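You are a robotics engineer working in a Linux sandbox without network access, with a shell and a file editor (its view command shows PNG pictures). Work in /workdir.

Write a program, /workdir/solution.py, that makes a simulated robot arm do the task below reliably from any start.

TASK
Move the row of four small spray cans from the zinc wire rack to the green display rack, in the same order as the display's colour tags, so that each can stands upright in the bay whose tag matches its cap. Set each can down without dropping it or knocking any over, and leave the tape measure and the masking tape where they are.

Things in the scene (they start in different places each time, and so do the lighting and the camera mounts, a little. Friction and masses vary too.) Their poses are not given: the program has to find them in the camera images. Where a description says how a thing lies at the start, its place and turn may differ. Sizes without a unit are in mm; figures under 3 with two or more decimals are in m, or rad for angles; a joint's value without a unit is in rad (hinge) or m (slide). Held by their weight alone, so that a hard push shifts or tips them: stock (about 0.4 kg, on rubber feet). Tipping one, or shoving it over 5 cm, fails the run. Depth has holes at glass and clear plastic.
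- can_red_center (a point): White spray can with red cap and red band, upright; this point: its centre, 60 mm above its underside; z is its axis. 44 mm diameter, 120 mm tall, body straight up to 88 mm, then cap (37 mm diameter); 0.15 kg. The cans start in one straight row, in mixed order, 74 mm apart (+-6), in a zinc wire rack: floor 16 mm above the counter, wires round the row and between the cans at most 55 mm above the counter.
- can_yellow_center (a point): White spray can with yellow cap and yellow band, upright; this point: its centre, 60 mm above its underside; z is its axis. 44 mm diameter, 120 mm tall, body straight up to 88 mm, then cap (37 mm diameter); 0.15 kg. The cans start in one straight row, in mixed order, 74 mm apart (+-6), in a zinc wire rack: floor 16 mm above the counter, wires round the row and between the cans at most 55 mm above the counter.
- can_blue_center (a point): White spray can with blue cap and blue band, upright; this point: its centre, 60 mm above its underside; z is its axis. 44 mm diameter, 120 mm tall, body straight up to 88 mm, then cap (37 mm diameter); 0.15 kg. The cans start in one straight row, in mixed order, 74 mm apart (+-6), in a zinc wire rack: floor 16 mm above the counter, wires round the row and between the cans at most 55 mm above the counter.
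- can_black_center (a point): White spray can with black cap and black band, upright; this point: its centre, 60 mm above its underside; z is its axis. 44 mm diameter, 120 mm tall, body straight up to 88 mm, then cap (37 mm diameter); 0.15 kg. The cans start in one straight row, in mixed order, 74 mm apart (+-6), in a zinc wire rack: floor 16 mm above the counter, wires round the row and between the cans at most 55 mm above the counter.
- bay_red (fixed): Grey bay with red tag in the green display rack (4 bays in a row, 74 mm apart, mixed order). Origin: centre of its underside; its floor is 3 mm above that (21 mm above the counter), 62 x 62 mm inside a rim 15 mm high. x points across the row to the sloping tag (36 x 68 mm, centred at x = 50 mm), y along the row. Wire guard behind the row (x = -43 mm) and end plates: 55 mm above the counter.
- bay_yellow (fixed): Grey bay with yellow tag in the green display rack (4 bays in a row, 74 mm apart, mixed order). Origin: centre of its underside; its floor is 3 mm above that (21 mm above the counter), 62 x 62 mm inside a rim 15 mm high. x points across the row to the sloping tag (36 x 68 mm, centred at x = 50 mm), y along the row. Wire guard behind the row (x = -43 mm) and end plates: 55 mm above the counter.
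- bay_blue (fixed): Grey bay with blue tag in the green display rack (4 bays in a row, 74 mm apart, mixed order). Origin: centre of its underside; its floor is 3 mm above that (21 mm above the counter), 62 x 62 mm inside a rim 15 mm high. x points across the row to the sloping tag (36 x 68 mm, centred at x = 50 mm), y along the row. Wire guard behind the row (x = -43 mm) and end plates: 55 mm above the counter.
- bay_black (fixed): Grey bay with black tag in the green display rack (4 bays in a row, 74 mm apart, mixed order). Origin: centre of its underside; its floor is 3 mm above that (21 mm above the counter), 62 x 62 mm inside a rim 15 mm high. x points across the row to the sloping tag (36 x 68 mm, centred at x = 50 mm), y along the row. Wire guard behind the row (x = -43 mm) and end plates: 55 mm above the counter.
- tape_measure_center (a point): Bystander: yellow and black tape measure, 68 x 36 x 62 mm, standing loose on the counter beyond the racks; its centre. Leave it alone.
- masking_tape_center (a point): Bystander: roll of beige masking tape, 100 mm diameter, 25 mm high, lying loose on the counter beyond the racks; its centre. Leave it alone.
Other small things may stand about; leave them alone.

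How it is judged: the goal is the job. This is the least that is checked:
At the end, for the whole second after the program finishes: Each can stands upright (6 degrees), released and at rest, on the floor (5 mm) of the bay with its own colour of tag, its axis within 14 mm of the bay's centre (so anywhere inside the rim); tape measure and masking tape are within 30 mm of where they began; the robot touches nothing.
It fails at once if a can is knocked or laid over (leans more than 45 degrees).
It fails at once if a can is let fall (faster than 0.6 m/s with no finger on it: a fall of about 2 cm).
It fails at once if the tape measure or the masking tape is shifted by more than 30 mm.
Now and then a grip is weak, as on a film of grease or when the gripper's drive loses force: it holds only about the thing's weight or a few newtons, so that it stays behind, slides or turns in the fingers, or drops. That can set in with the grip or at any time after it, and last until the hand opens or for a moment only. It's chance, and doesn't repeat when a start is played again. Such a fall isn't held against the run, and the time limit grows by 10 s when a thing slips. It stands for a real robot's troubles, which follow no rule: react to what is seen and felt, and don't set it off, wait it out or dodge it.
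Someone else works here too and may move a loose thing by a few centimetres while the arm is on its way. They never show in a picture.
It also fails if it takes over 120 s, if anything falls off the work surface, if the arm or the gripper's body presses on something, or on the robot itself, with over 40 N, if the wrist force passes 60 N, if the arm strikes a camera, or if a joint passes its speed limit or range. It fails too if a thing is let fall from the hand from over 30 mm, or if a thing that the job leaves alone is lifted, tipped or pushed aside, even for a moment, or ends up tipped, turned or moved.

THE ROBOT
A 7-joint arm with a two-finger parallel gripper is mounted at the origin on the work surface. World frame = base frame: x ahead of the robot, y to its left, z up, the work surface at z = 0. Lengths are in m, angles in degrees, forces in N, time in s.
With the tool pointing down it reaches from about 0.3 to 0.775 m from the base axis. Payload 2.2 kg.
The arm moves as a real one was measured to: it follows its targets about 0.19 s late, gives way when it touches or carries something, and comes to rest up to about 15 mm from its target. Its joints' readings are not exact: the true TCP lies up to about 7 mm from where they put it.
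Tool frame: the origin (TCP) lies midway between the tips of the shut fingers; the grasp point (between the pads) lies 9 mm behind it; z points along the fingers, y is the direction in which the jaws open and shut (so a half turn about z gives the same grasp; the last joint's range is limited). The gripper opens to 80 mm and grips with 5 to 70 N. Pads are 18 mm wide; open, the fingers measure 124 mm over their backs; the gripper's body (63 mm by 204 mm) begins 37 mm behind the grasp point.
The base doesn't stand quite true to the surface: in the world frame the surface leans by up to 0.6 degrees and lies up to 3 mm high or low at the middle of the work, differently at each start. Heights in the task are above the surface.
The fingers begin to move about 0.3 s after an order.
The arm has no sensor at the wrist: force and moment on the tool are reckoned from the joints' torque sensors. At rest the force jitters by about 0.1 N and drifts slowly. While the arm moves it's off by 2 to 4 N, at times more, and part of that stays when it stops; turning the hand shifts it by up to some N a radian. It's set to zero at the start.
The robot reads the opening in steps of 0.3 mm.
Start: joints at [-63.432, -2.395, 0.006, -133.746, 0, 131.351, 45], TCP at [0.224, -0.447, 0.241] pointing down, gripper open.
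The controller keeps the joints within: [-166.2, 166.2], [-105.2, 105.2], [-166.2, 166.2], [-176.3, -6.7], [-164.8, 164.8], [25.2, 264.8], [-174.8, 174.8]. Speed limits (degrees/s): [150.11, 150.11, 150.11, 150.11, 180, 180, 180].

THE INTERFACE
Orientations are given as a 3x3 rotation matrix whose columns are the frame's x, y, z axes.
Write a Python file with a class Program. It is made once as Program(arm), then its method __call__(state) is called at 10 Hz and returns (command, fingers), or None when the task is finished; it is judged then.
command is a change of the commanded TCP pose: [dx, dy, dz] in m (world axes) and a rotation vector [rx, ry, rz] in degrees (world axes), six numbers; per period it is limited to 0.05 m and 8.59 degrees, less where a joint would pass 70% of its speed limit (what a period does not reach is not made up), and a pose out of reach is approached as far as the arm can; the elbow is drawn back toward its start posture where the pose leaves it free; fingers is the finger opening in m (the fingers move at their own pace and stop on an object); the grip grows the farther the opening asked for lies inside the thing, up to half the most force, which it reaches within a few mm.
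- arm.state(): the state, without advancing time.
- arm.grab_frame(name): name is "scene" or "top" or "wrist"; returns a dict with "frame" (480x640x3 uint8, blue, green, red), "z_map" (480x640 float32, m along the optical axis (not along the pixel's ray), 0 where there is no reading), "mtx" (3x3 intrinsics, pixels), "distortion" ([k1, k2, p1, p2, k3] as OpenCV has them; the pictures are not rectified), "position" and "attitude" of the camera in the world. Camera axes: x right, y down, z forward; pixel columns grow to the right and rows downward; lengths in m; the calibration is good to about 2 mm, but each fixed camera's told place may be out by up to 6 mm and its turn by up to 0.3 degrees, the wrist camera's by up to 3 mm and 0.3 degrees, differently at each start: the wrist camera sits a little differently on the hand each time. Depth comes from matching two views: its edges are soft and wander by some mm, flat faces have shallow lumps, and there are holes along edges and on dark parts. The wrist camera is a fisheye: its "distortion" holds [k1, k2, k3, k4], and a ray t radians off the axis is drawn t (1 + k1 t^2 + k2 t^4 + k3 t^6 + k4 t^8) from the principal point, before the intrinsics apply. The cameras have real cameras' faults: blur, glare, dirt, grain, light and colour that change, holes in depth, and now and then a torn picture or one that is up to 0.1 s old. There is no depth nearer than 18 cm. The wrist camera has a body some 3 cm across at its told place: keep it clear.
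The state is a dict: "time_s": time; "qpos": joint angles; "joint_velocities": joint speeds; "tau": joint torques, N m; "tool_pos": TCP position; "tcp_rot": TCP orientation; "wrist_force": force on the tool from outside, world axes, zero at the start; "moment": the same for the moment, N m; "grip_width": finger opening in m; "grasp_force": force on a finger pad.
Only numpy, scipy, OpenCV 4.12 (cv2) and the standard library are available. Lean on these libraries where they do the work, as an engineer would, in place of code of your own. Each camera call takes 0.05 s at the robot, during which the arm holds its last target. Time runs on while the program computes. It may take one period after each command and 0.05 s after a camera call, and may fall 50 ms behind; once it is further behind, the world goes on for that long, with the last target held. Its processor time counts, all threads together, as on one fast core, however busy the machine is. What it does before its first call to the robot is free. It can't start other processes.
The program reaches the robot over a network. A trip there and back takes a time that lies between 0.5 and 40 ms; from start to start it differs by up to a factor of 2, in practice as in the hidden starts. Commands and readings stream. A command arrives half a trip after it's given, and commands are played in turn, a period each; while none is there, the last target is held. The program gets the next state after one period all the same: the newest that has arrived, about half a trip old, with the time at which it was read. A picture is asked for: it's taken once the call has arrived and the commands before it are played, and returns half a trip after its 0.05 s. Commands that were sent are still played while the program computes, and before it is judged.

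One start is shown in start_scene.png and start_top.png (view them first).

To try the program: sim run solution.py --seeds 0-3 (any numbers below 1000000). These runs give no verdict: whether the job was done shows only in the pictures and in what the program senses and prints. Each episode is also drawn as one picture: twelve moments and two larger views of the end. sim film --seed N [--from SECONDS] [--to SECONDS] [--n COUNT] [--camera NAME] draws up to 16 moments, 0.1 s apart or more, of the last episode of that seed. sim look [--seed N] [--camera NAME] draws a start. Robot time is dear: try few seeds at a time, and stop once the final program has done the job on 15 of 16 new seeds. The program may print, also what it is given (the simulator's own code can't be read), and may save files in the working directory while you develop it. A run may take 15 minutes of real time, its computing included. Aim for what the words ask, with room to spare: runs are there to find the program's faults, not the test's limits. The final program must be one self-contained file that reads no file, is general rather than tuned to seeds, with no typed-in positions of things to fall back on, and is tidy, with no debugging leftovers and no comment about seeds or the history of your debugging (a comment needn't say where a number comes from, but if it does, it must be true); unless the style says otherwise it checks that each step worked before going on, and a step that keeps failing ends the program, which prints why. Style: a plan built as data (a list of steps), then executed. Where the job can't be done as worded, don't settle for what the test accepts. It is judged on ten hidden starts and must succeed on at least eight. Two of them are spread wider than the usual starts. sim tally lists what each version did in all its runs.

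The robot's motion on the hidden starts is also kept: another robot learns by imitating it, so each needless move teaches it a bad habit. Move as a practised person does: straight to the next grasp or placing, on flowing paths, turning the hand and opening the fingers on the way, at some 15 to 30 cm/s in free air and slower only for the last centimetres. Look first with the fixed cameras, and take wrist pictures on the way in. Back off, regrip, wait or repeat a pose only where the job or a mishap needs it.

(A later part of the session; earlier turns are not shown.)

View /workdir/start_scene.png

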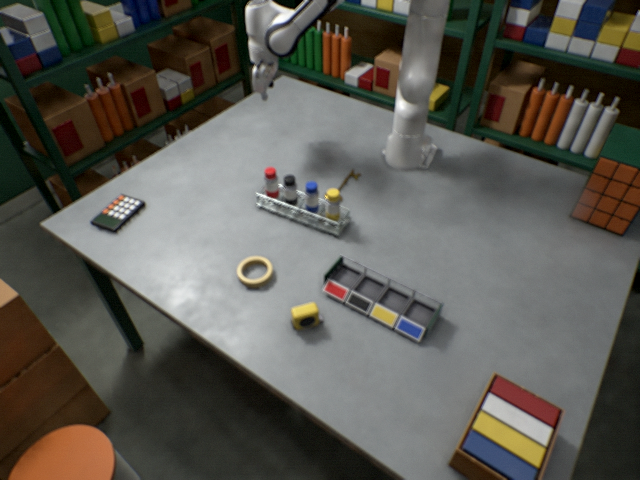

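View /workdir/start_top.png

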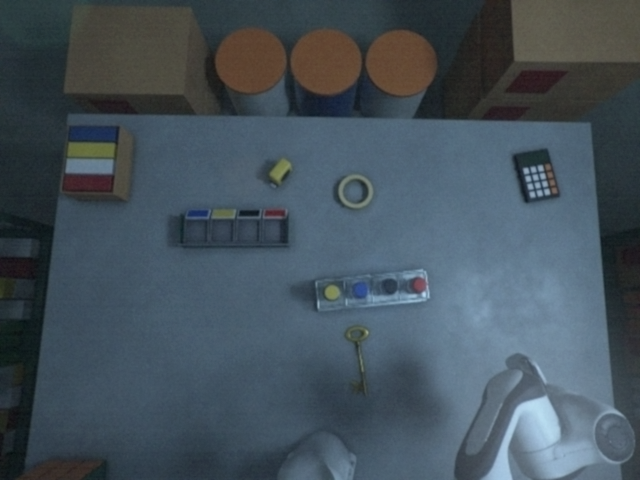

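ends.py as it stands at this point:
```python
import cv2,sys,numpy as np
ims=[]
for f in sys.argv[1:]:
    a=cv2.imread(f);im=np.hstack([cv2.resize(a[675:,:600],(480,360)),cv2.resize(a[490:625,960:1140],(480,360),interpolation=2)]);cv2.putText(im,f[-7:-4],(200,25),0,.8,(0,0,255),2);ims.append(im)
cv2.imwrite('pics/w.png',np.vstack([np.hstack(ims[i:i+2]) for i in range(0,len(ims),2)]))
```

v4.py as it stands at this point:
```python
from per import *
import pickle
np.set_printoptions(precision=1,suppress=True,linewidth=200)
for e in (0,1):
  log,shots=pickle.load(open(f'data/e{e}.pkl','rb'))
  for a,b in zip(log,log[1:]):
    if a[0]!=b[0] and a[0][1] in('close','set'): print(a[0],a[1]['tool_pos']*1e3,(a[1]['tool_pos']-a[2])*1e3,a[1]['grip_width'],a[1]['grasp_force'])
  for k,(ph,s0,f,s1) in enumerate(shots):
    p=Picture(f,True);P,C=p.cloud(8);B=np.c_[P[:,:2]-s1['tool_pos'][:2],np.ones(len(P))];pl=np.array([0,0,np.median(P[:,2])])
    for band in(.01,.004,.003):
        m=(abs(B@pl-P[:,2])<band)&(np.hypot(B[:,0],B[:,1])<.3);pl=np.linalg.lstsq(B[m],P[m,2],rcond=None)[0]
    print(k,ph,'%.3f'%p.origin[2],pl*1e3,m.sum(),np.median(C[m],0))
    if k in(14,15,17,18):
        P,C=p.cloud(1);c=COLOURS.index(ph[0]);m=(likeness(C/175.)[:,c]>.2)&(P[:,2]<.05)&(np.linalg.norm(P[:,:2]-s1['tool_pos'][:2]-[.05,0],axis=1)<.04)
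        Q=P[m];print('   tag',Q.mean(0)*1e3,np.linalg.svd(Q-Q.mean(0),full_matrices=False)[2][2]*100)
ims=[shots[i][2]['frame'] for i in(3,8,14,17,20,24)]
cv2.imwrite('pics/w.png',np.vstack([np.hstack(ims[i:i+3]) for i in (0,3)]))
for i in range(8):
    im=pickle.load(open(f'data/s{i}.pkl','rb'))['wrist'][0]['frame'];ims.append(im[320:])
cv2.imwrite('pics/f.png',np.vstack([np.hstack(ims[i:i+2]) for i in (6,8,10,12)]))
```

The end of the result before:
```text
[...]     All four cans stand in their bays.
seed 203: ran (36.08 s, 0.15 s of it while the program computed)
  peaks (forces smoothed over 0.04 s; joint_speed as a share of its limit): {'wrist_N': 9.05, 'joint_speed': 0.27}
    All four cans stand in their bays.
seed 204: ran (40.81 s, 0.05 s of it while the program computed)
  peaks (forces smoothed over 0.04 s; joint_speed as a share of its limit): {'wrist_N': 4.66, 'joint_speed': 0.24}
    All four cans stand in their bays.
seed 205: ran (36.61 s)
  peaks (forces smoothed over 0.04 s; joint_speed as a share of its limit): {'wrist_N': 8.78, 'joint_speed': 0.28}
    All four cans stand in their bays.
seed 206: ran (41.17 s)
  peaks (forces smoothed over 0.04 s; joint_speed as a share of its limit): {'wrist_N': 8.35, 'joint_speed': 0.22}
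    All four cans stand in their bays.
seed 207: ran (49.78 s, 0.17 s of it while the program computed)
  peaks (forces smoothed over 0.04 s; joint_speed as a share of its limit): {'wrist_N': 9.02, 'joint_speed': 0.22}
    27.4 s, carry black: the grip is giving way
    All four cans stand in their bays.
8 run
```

```bash
cd /workdir; sim run solution.py --seeds 208-215 | grep -v -e printed -e drawn; python3 ends.py pics/film_*_20[0-7].png; mv pics/w.png pics/e1.png; python3 ends.py pics/film_*_20[89].png pics/film_*_21[0-5].png; mv pics/w.png pics/e2.png
```

View /workdir/pics/e1.png

View /workdir/pics/e2.png

```text
seed 208: ran (45.18 s, 0.43 s of it while the program computed)
  peaks (forces smoothed over 0.04 s; joint_speed as a share of its limit): {'wrist_N': 11.98, 'joint_speed': 0.24}
    13.0 s, carry red: the grip is giving way
    42.1 s, release blue: the can does not stand in its bay
    All four cans stand in their bays.
seed 209: ran (43.51 s, 0.15 s of it while the program computed)
  peaks (forces smoothed over 0.04 s; joint_speed as a share of its limit): {'wrist_N': 5.82, 'joint_speed': 0.31}
    All four cans stand in their bays.
seed 210: ran (46.46 s, 0.25 s of it while the program computed)
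  peaks (forces smoothed over 0.04 s; joint_speed as a share of its limit): {'wrist_N': 8.46, 'joint_speed': 0.26}
    12.6 s, carry black: the grip is giving way
    34.1 s, carry blue: the grip is giving way
    All four cans stand in their bays.
seed 211: ran (38.62 s, 0.07 s of it while the program computed)
  peaks (forces smoothed over 0.04 s; joint_speed as a share of its limit): {'wrist_N': 9.84, 'joint_speed': 0.22}
    All four cans stand in their bays.
seed 212: ran (43.68 s, 0.16 s of it while the program computed)
  peaks (forces smoothed over 0.04 s; joint_speed as a share of its limit): {'wrist_N': 7.69, 'joint_speed': 0.3}
    All four cans stand in their bays.
seed 213: ran (41.69 s, 0.06 s of it while the program computed)
  peaks (forces smoothed over 0.04 s; joint_speed as a share of its limit): {'wrist_N': 7.98, 'joint_speed': 0.28}
    All four cans stand in their bays.
seed 214: ran (34.36 s)
  peaks (forces smoothed over 0.04 s; joint_speed as a share of its limit): {'wrist_N': 5.56, 'joint_speed': 0.35}
    All four cans stand in their bays.
seed 215: ran (46.86 s, 0.2 s of it while the program computed)
  peaks (forces smoothed over 0.04 s; joint_speed as a share of its limit): {'wrist_N': 14.58, 'joint_speed': 0.23}
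    5.2 s, carry blue: the grip is giving way
    26.9 s, carry red: the grip is giving way
    All four cans stand in their bays.
8 run
```

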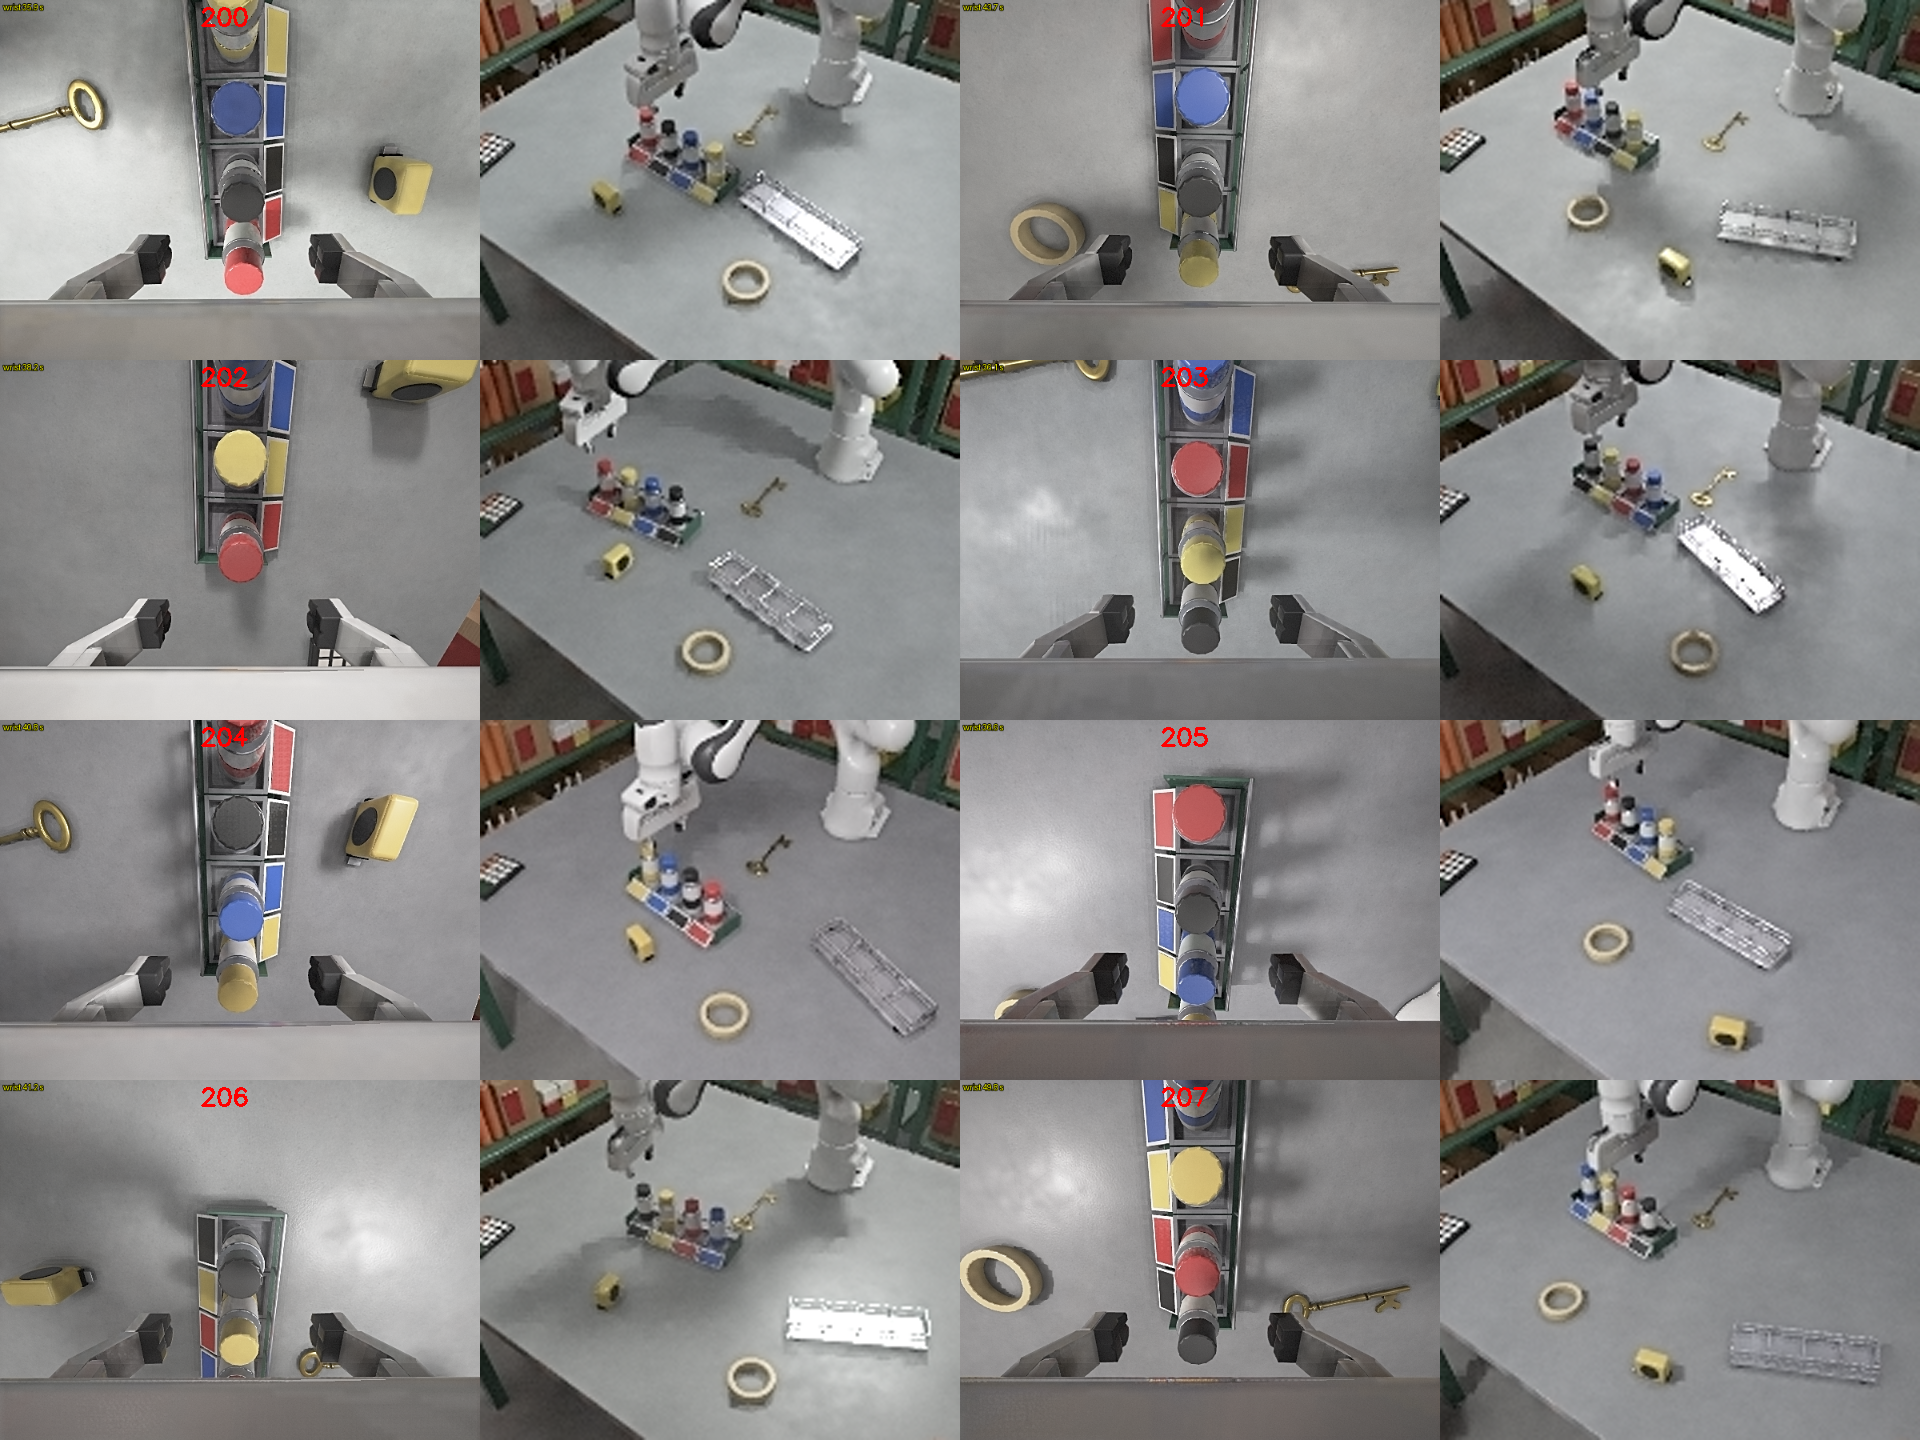

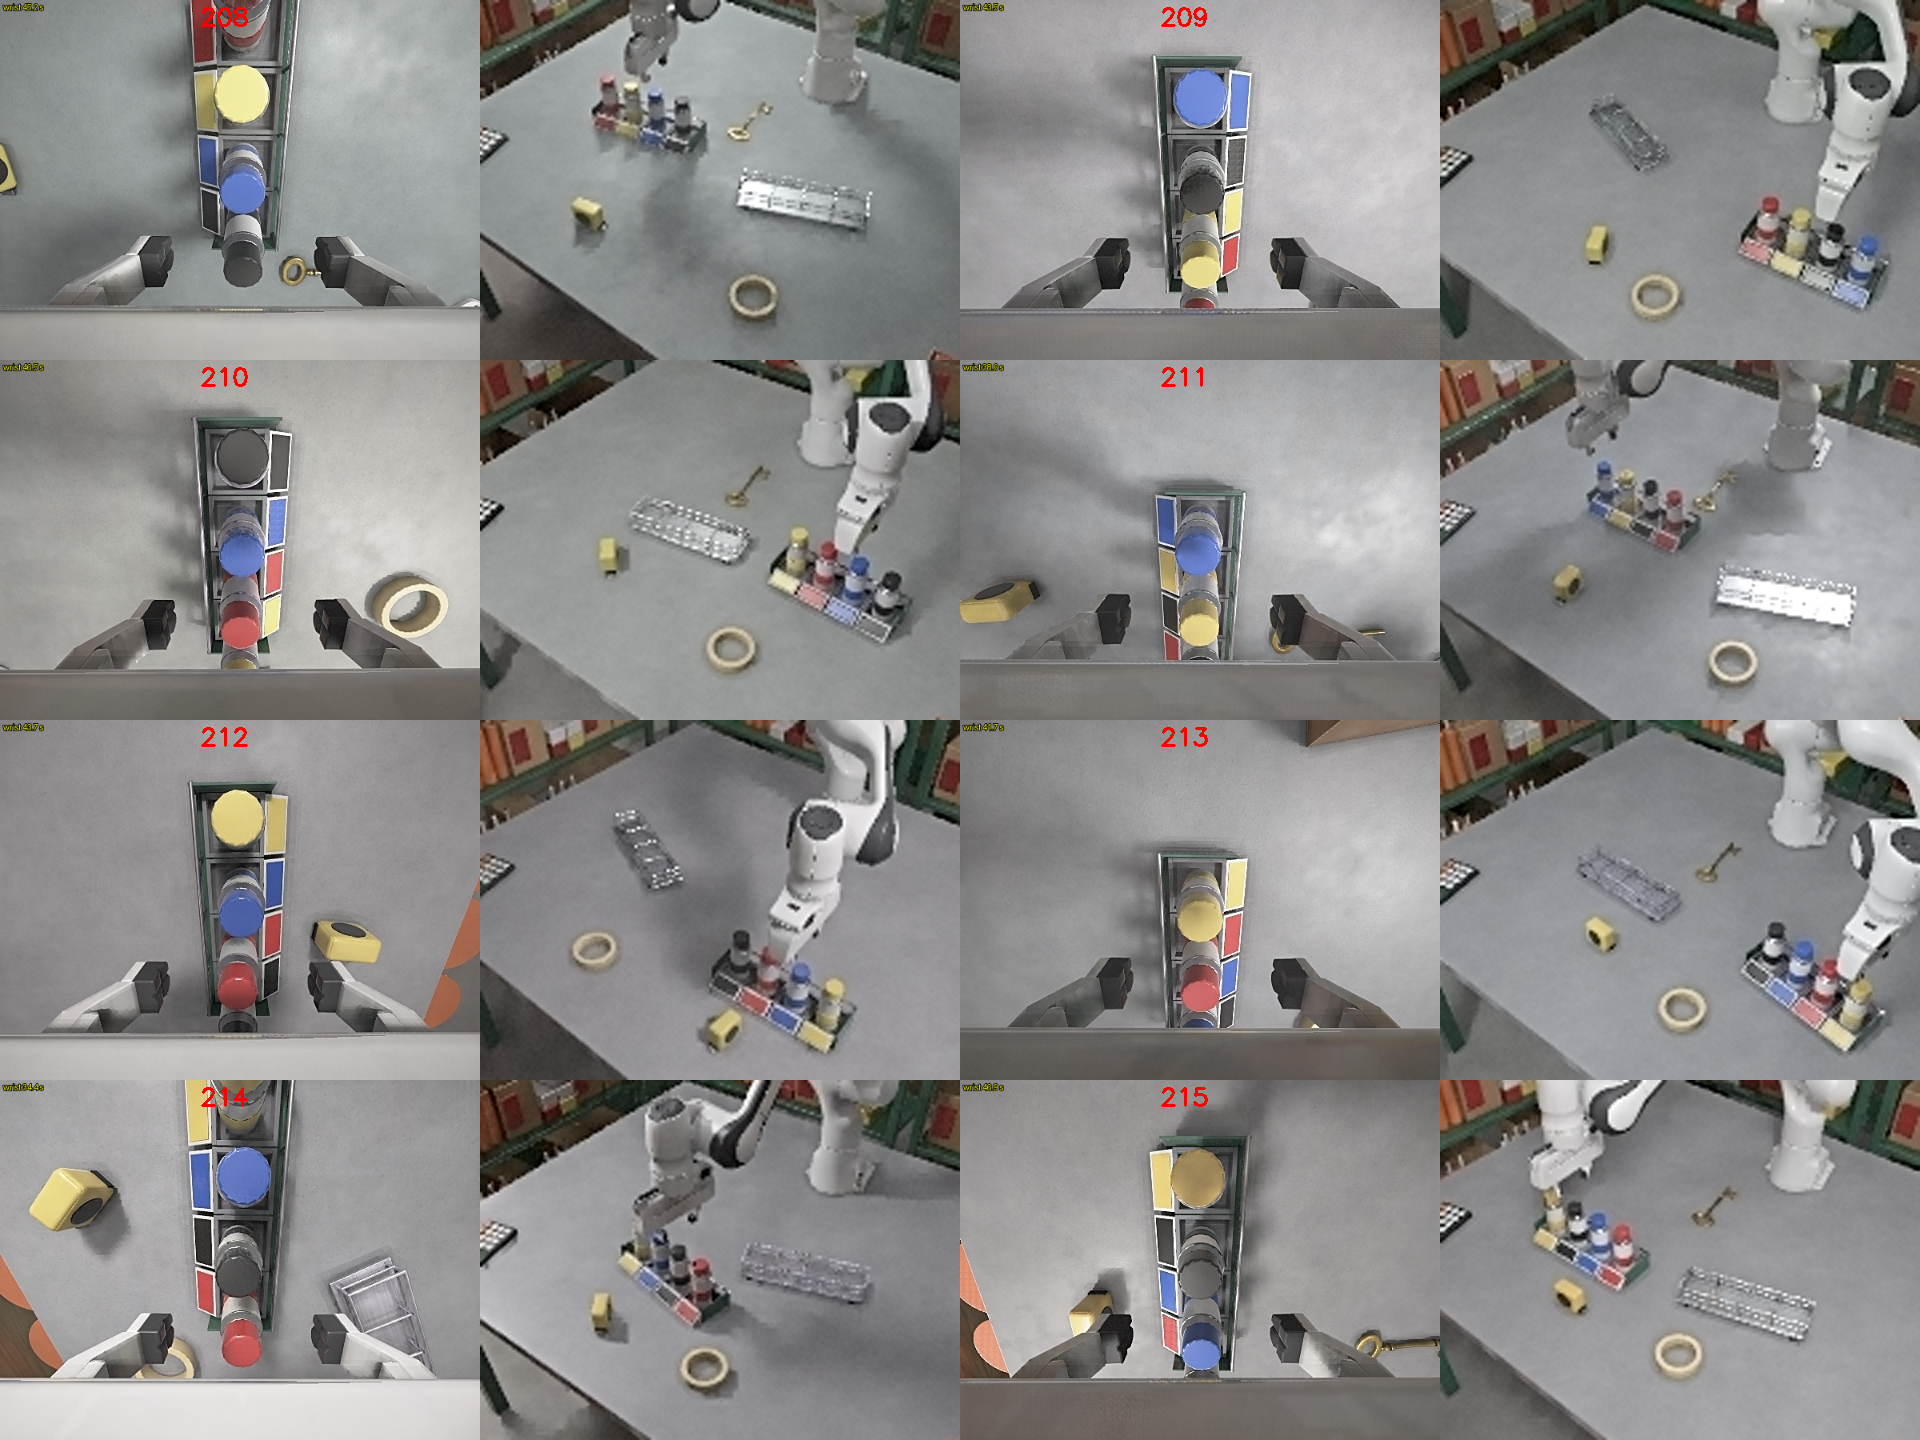

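```bash
cd /workdir; rm pics/part_*; for a in "208 41.6 43" "208 12.9 15" "207 27.3 29.4" "210 12.5 14.6" "210 34 36.1" "215 5.1 7.2" "215 26.8 28.9"; do set -- $a; sim film --seed $1 --from $2 --to $3 --n 8 --camera wrist; done | awk '{print $2}' > l.txt; python3 - <<'E'
import cv2,numpy as np
r=[]
for f in open('l.txt').read().split():
    a=cv2.imread(f);r.append(cv2.resize(a,(900,a.shape[0]*900//a.shape[1])))
r.append(r[0]*0);cv2.imwrite('pics/f.png',np.vstack([np.hstack(r[i:i+2]) for i in range(0,8,2)]))
E
sim tally | tail -25; grep -n -i -E 'seed|open\(|pickle|debug' solution.py; wc -l solution.py; sed -n 1,45p solution.py; mkdir -p dev; mv data $(ls *.py *.sh *.txt | grep -v solution.py) dev/; ls
```

View /workdir/pics/f.png

```text
versions 1-1: 8 runs
version 2, exp.py: 2 runs, on seeds 0-1; peak wrist force 12 N, highest fall 14 mm, largest shift of a thing to be left alone 0 mm
version 3, dev.py: 2 runs, on seeds 1-2; peak wrist force 10 N, highest fall 0 mm, largest shift of a thing to be left alone 0 mm
version 4, dev.py: 6 runs, on seeds 3-8; peak wrist force 8 N, highest fall 5 mm, largest shift of a thing to be left alone 0 mm
version 5, dev.py: 2 runs, on seeds 3,5; peak wrist force 7 N, highest fall 0 mm, largest shift of a thing to be left alone 0 mm
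version 6, dev.py: 3 runs, on seeds 9-11; peak wrist force 6 N, highest fall 130 mm, largest shift of a thing to be left alone 0 mm
version 7, dev.py: 2 runs, on seeds 9,11; peak wrist force 22 N, highest fall 23 mm, largest shift of a thing to be left alone 0 mm
version 8, dev.py: 2 runs, on seeds 9,12; peak wrist force 6 N, highest fall 10 mm, largest shift of a thing to be left alone 0 mm
version 9, dev.py: 2 runs, on seeds 9,12; peak wrist force 10 N, highest fall 1 mm, largest shift of a thing to be left alone 0 mm
version 10, dev.py: 4 runs, on seeds 13-16; peak wrist force 9 N, highest fall 0 mm, largest shift of a thing to be left alone 0 mm
version 11, solution.py: 8 runs, on seeds 100-107; peak wrist force 13 N, highest fall 0 mm, largest shift of a thing to be left alone 0 mm
version 12, dev.py: 1 runs, on seeds 107; peak wrist force 7 N, highest fall 0 mm, largest shift of a thing to be left alone 0 mm
version 13, solution.py as it stands: 16 runs, on seeds 200-215; peak wrist force 15 N, highest fall 0 mm, largest shift of a thing to be left alone 0 mm
949 solution.py
"""Move four spray cans from the wire rack into the display bays whose tags match their caps.

The fixed cameras give the layout and the colours, from which a plan (a list of steps) is built.
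On the way in, the wrist camera refines the place of each can and bay by fitting its outline to
the picture. Every step checks its result; a failed step puts recovery steps in front of the plan.
Lengths are in metres, angles in radians. A can's place is the centre of its underside.
"""
import itertools
from collections import Counter, namedtuple

import cv2
import numpy as np
from scipy.optimize import least_squares, linear_sum_assignment
from scipy.spatial.transform import Rotation

cv2.setNumThreads(1)

UP = np.array([0.0, 0.0, 1.0])
COLOURS = ("red", "yellow", "blue", "black")

# Cans; spans and shoulder are heights above the underside.
CAN_HEIGHT, CAN_RADIUS, CAP_RADIUS = 0.120, 0.022, 0.0185
CAP_SPAN, BAND_SPAN, SHOULDER = (0.094, 0.116), (0.019, 0.048), 0.084

# Racks; heights are above the counter.
STOCK_FLOOR, BAY_FLOOR, BAY_RIM, RACK_TOP = 0.016, 0.021, 0.036, 0.055
ROW = (np.arange(4) - 1.5) * 0.074
TAG_CENTRE, TAG_HALF_SIZE, TAG_SLOPE = np.array([0.050, 0.0, 0.025]), (0.015, 0.030), np.radians(35)

# Hand and motion.
BODY_GRIP = 0.079  # fingertips on the straight body, palm clear of the cap
CAP_GRIP = 0.104  # keeps the palm above a can that stands higher close by
OPEN, SHUT, EMPTY = 0.074, 0.022, 0.031  # openings; narrower than EMPTY there is no can in the fingers
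WEAK_GRIP = 15.0  # N; a sound grip reads 35
PERIOD, PICTURE_TIME = 0.1, 0.07
LAG = np.array([0.2, 0.3, 0.4])  # the pose that is read is about the mean of the targets of these ages
TOP_SPEED, TURN_SPEED, ACCELERATION = 0.29, 1.35, 0.9
SINK_SPEED, SINK_ACCELERATION, TOUCH_SPEED = 0.17, 0.35, 0.025
CLEARANCE, ARCH = 0.03, 0.02
ATTEMPTS = 4

Step = namedtuple("Step", "action colour")


class Failure(Exception):
dev
pics
solution.py
start_scene.png
start_top.png
```

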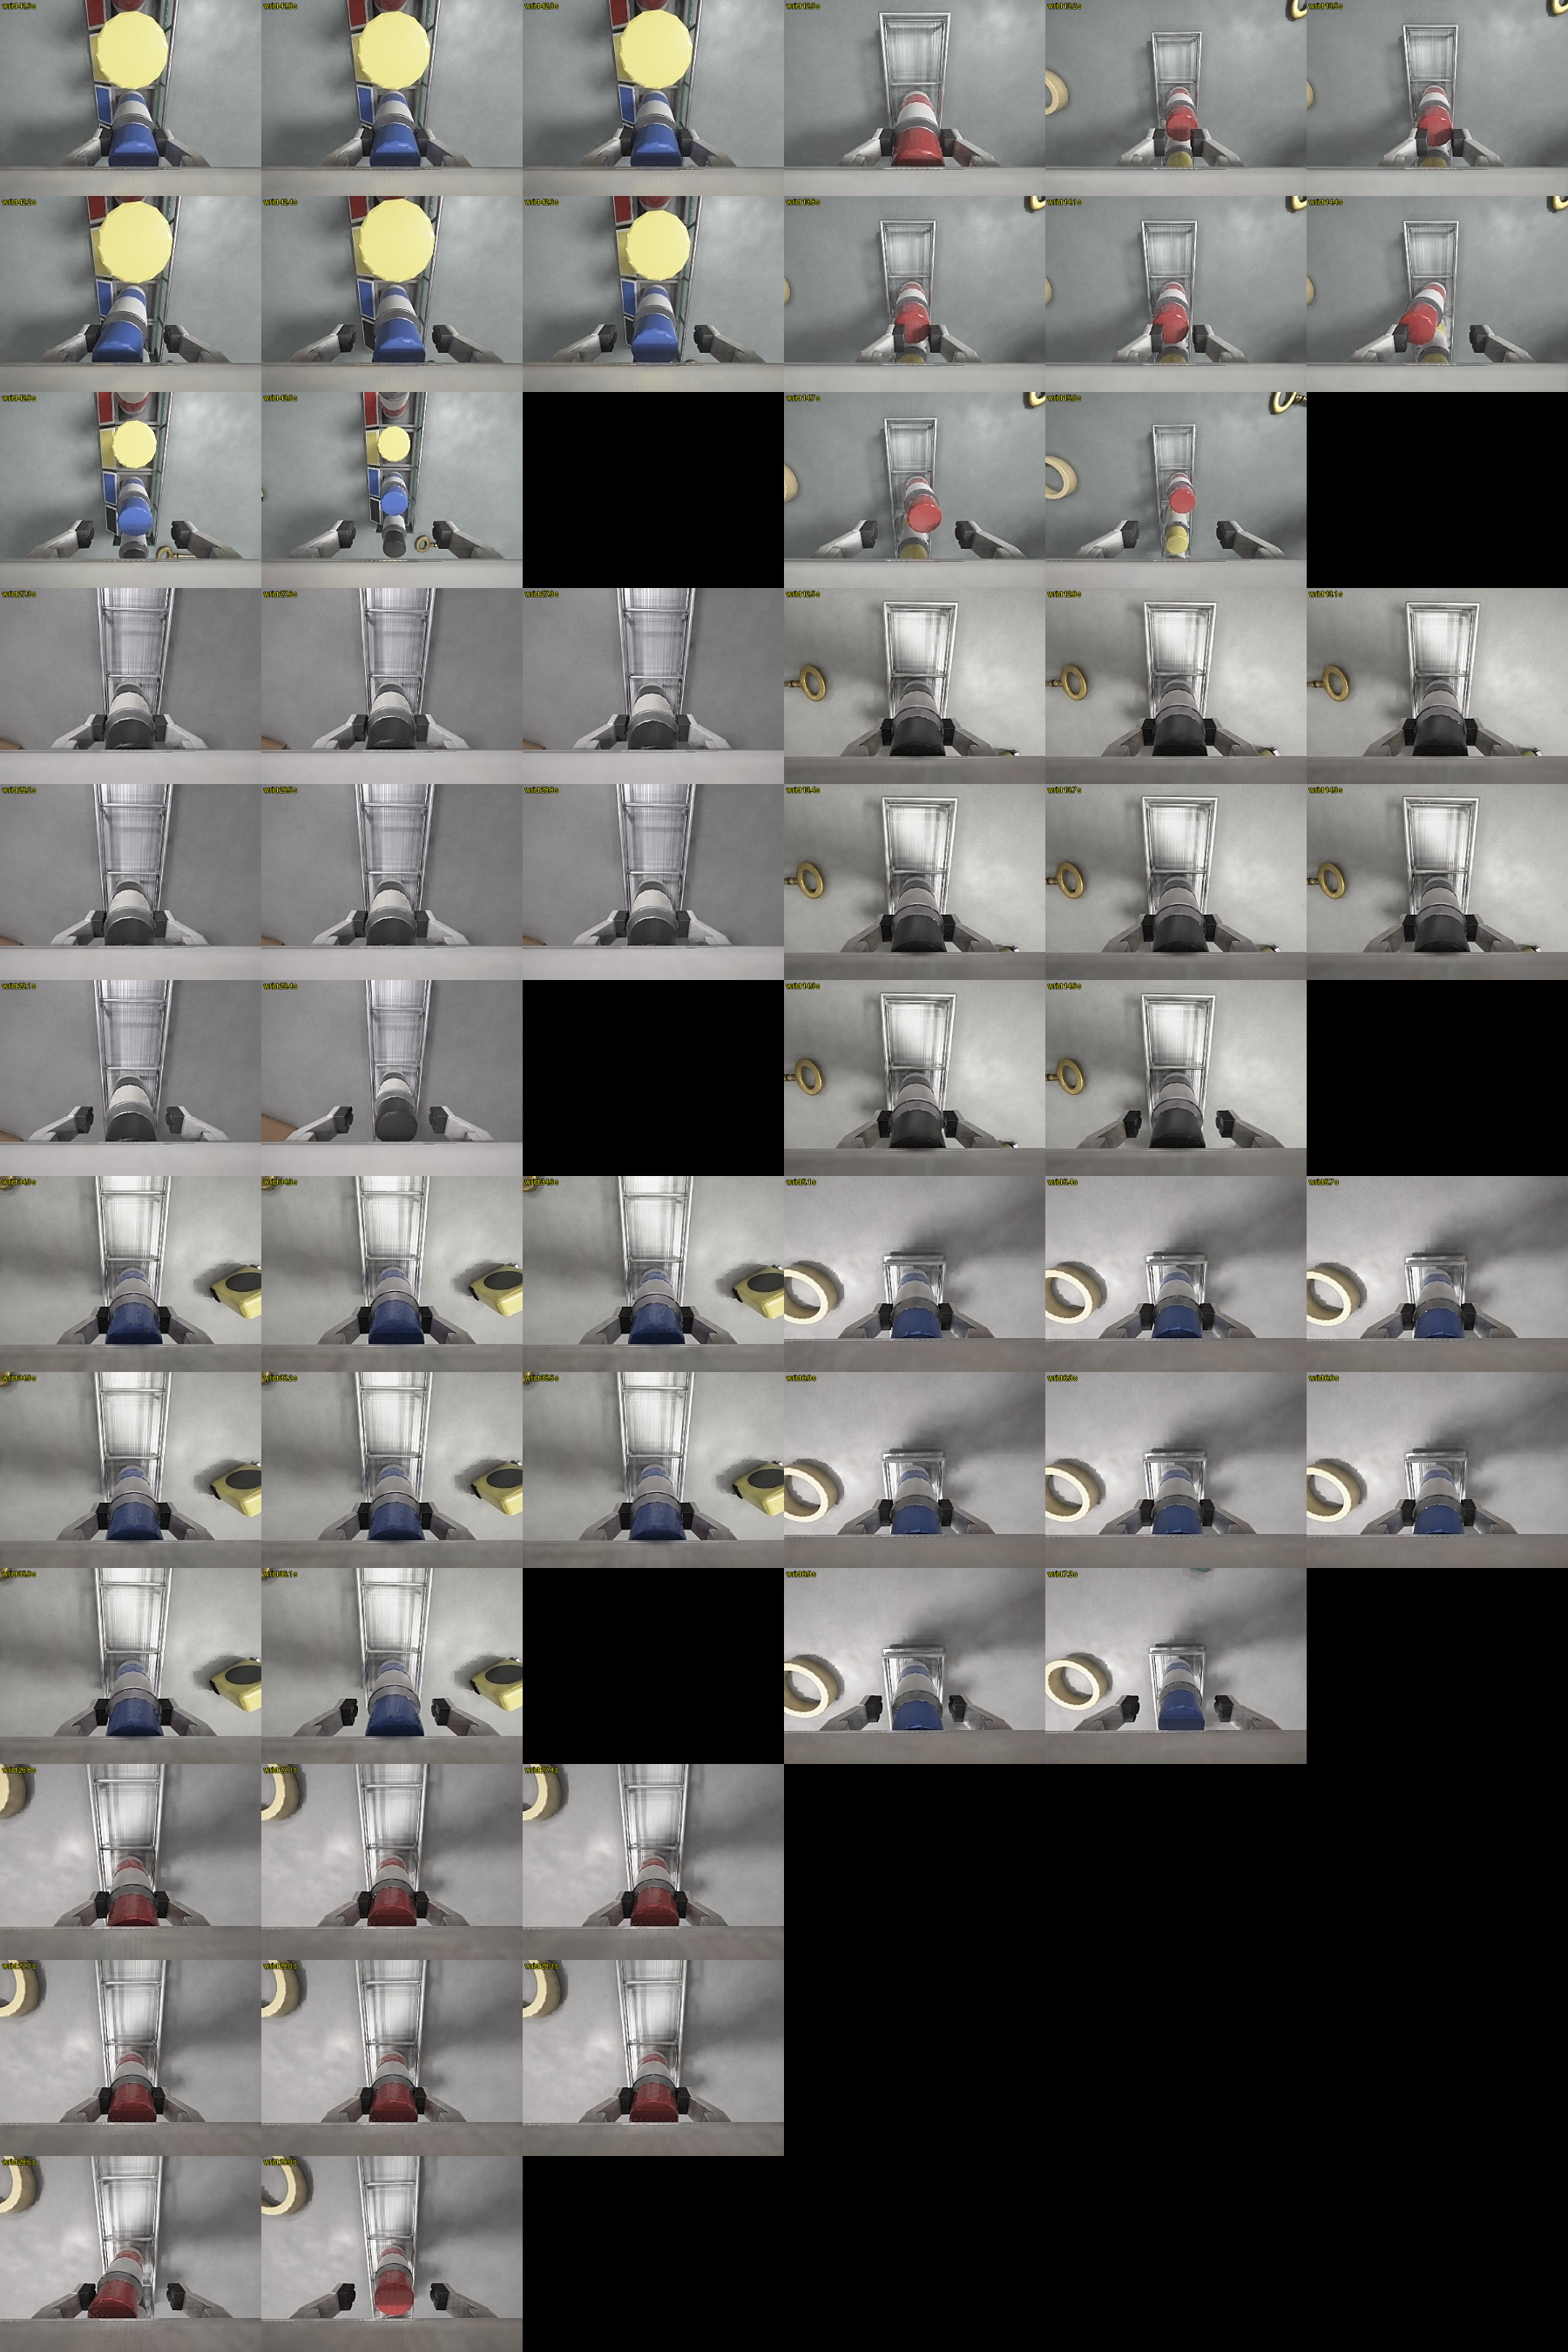

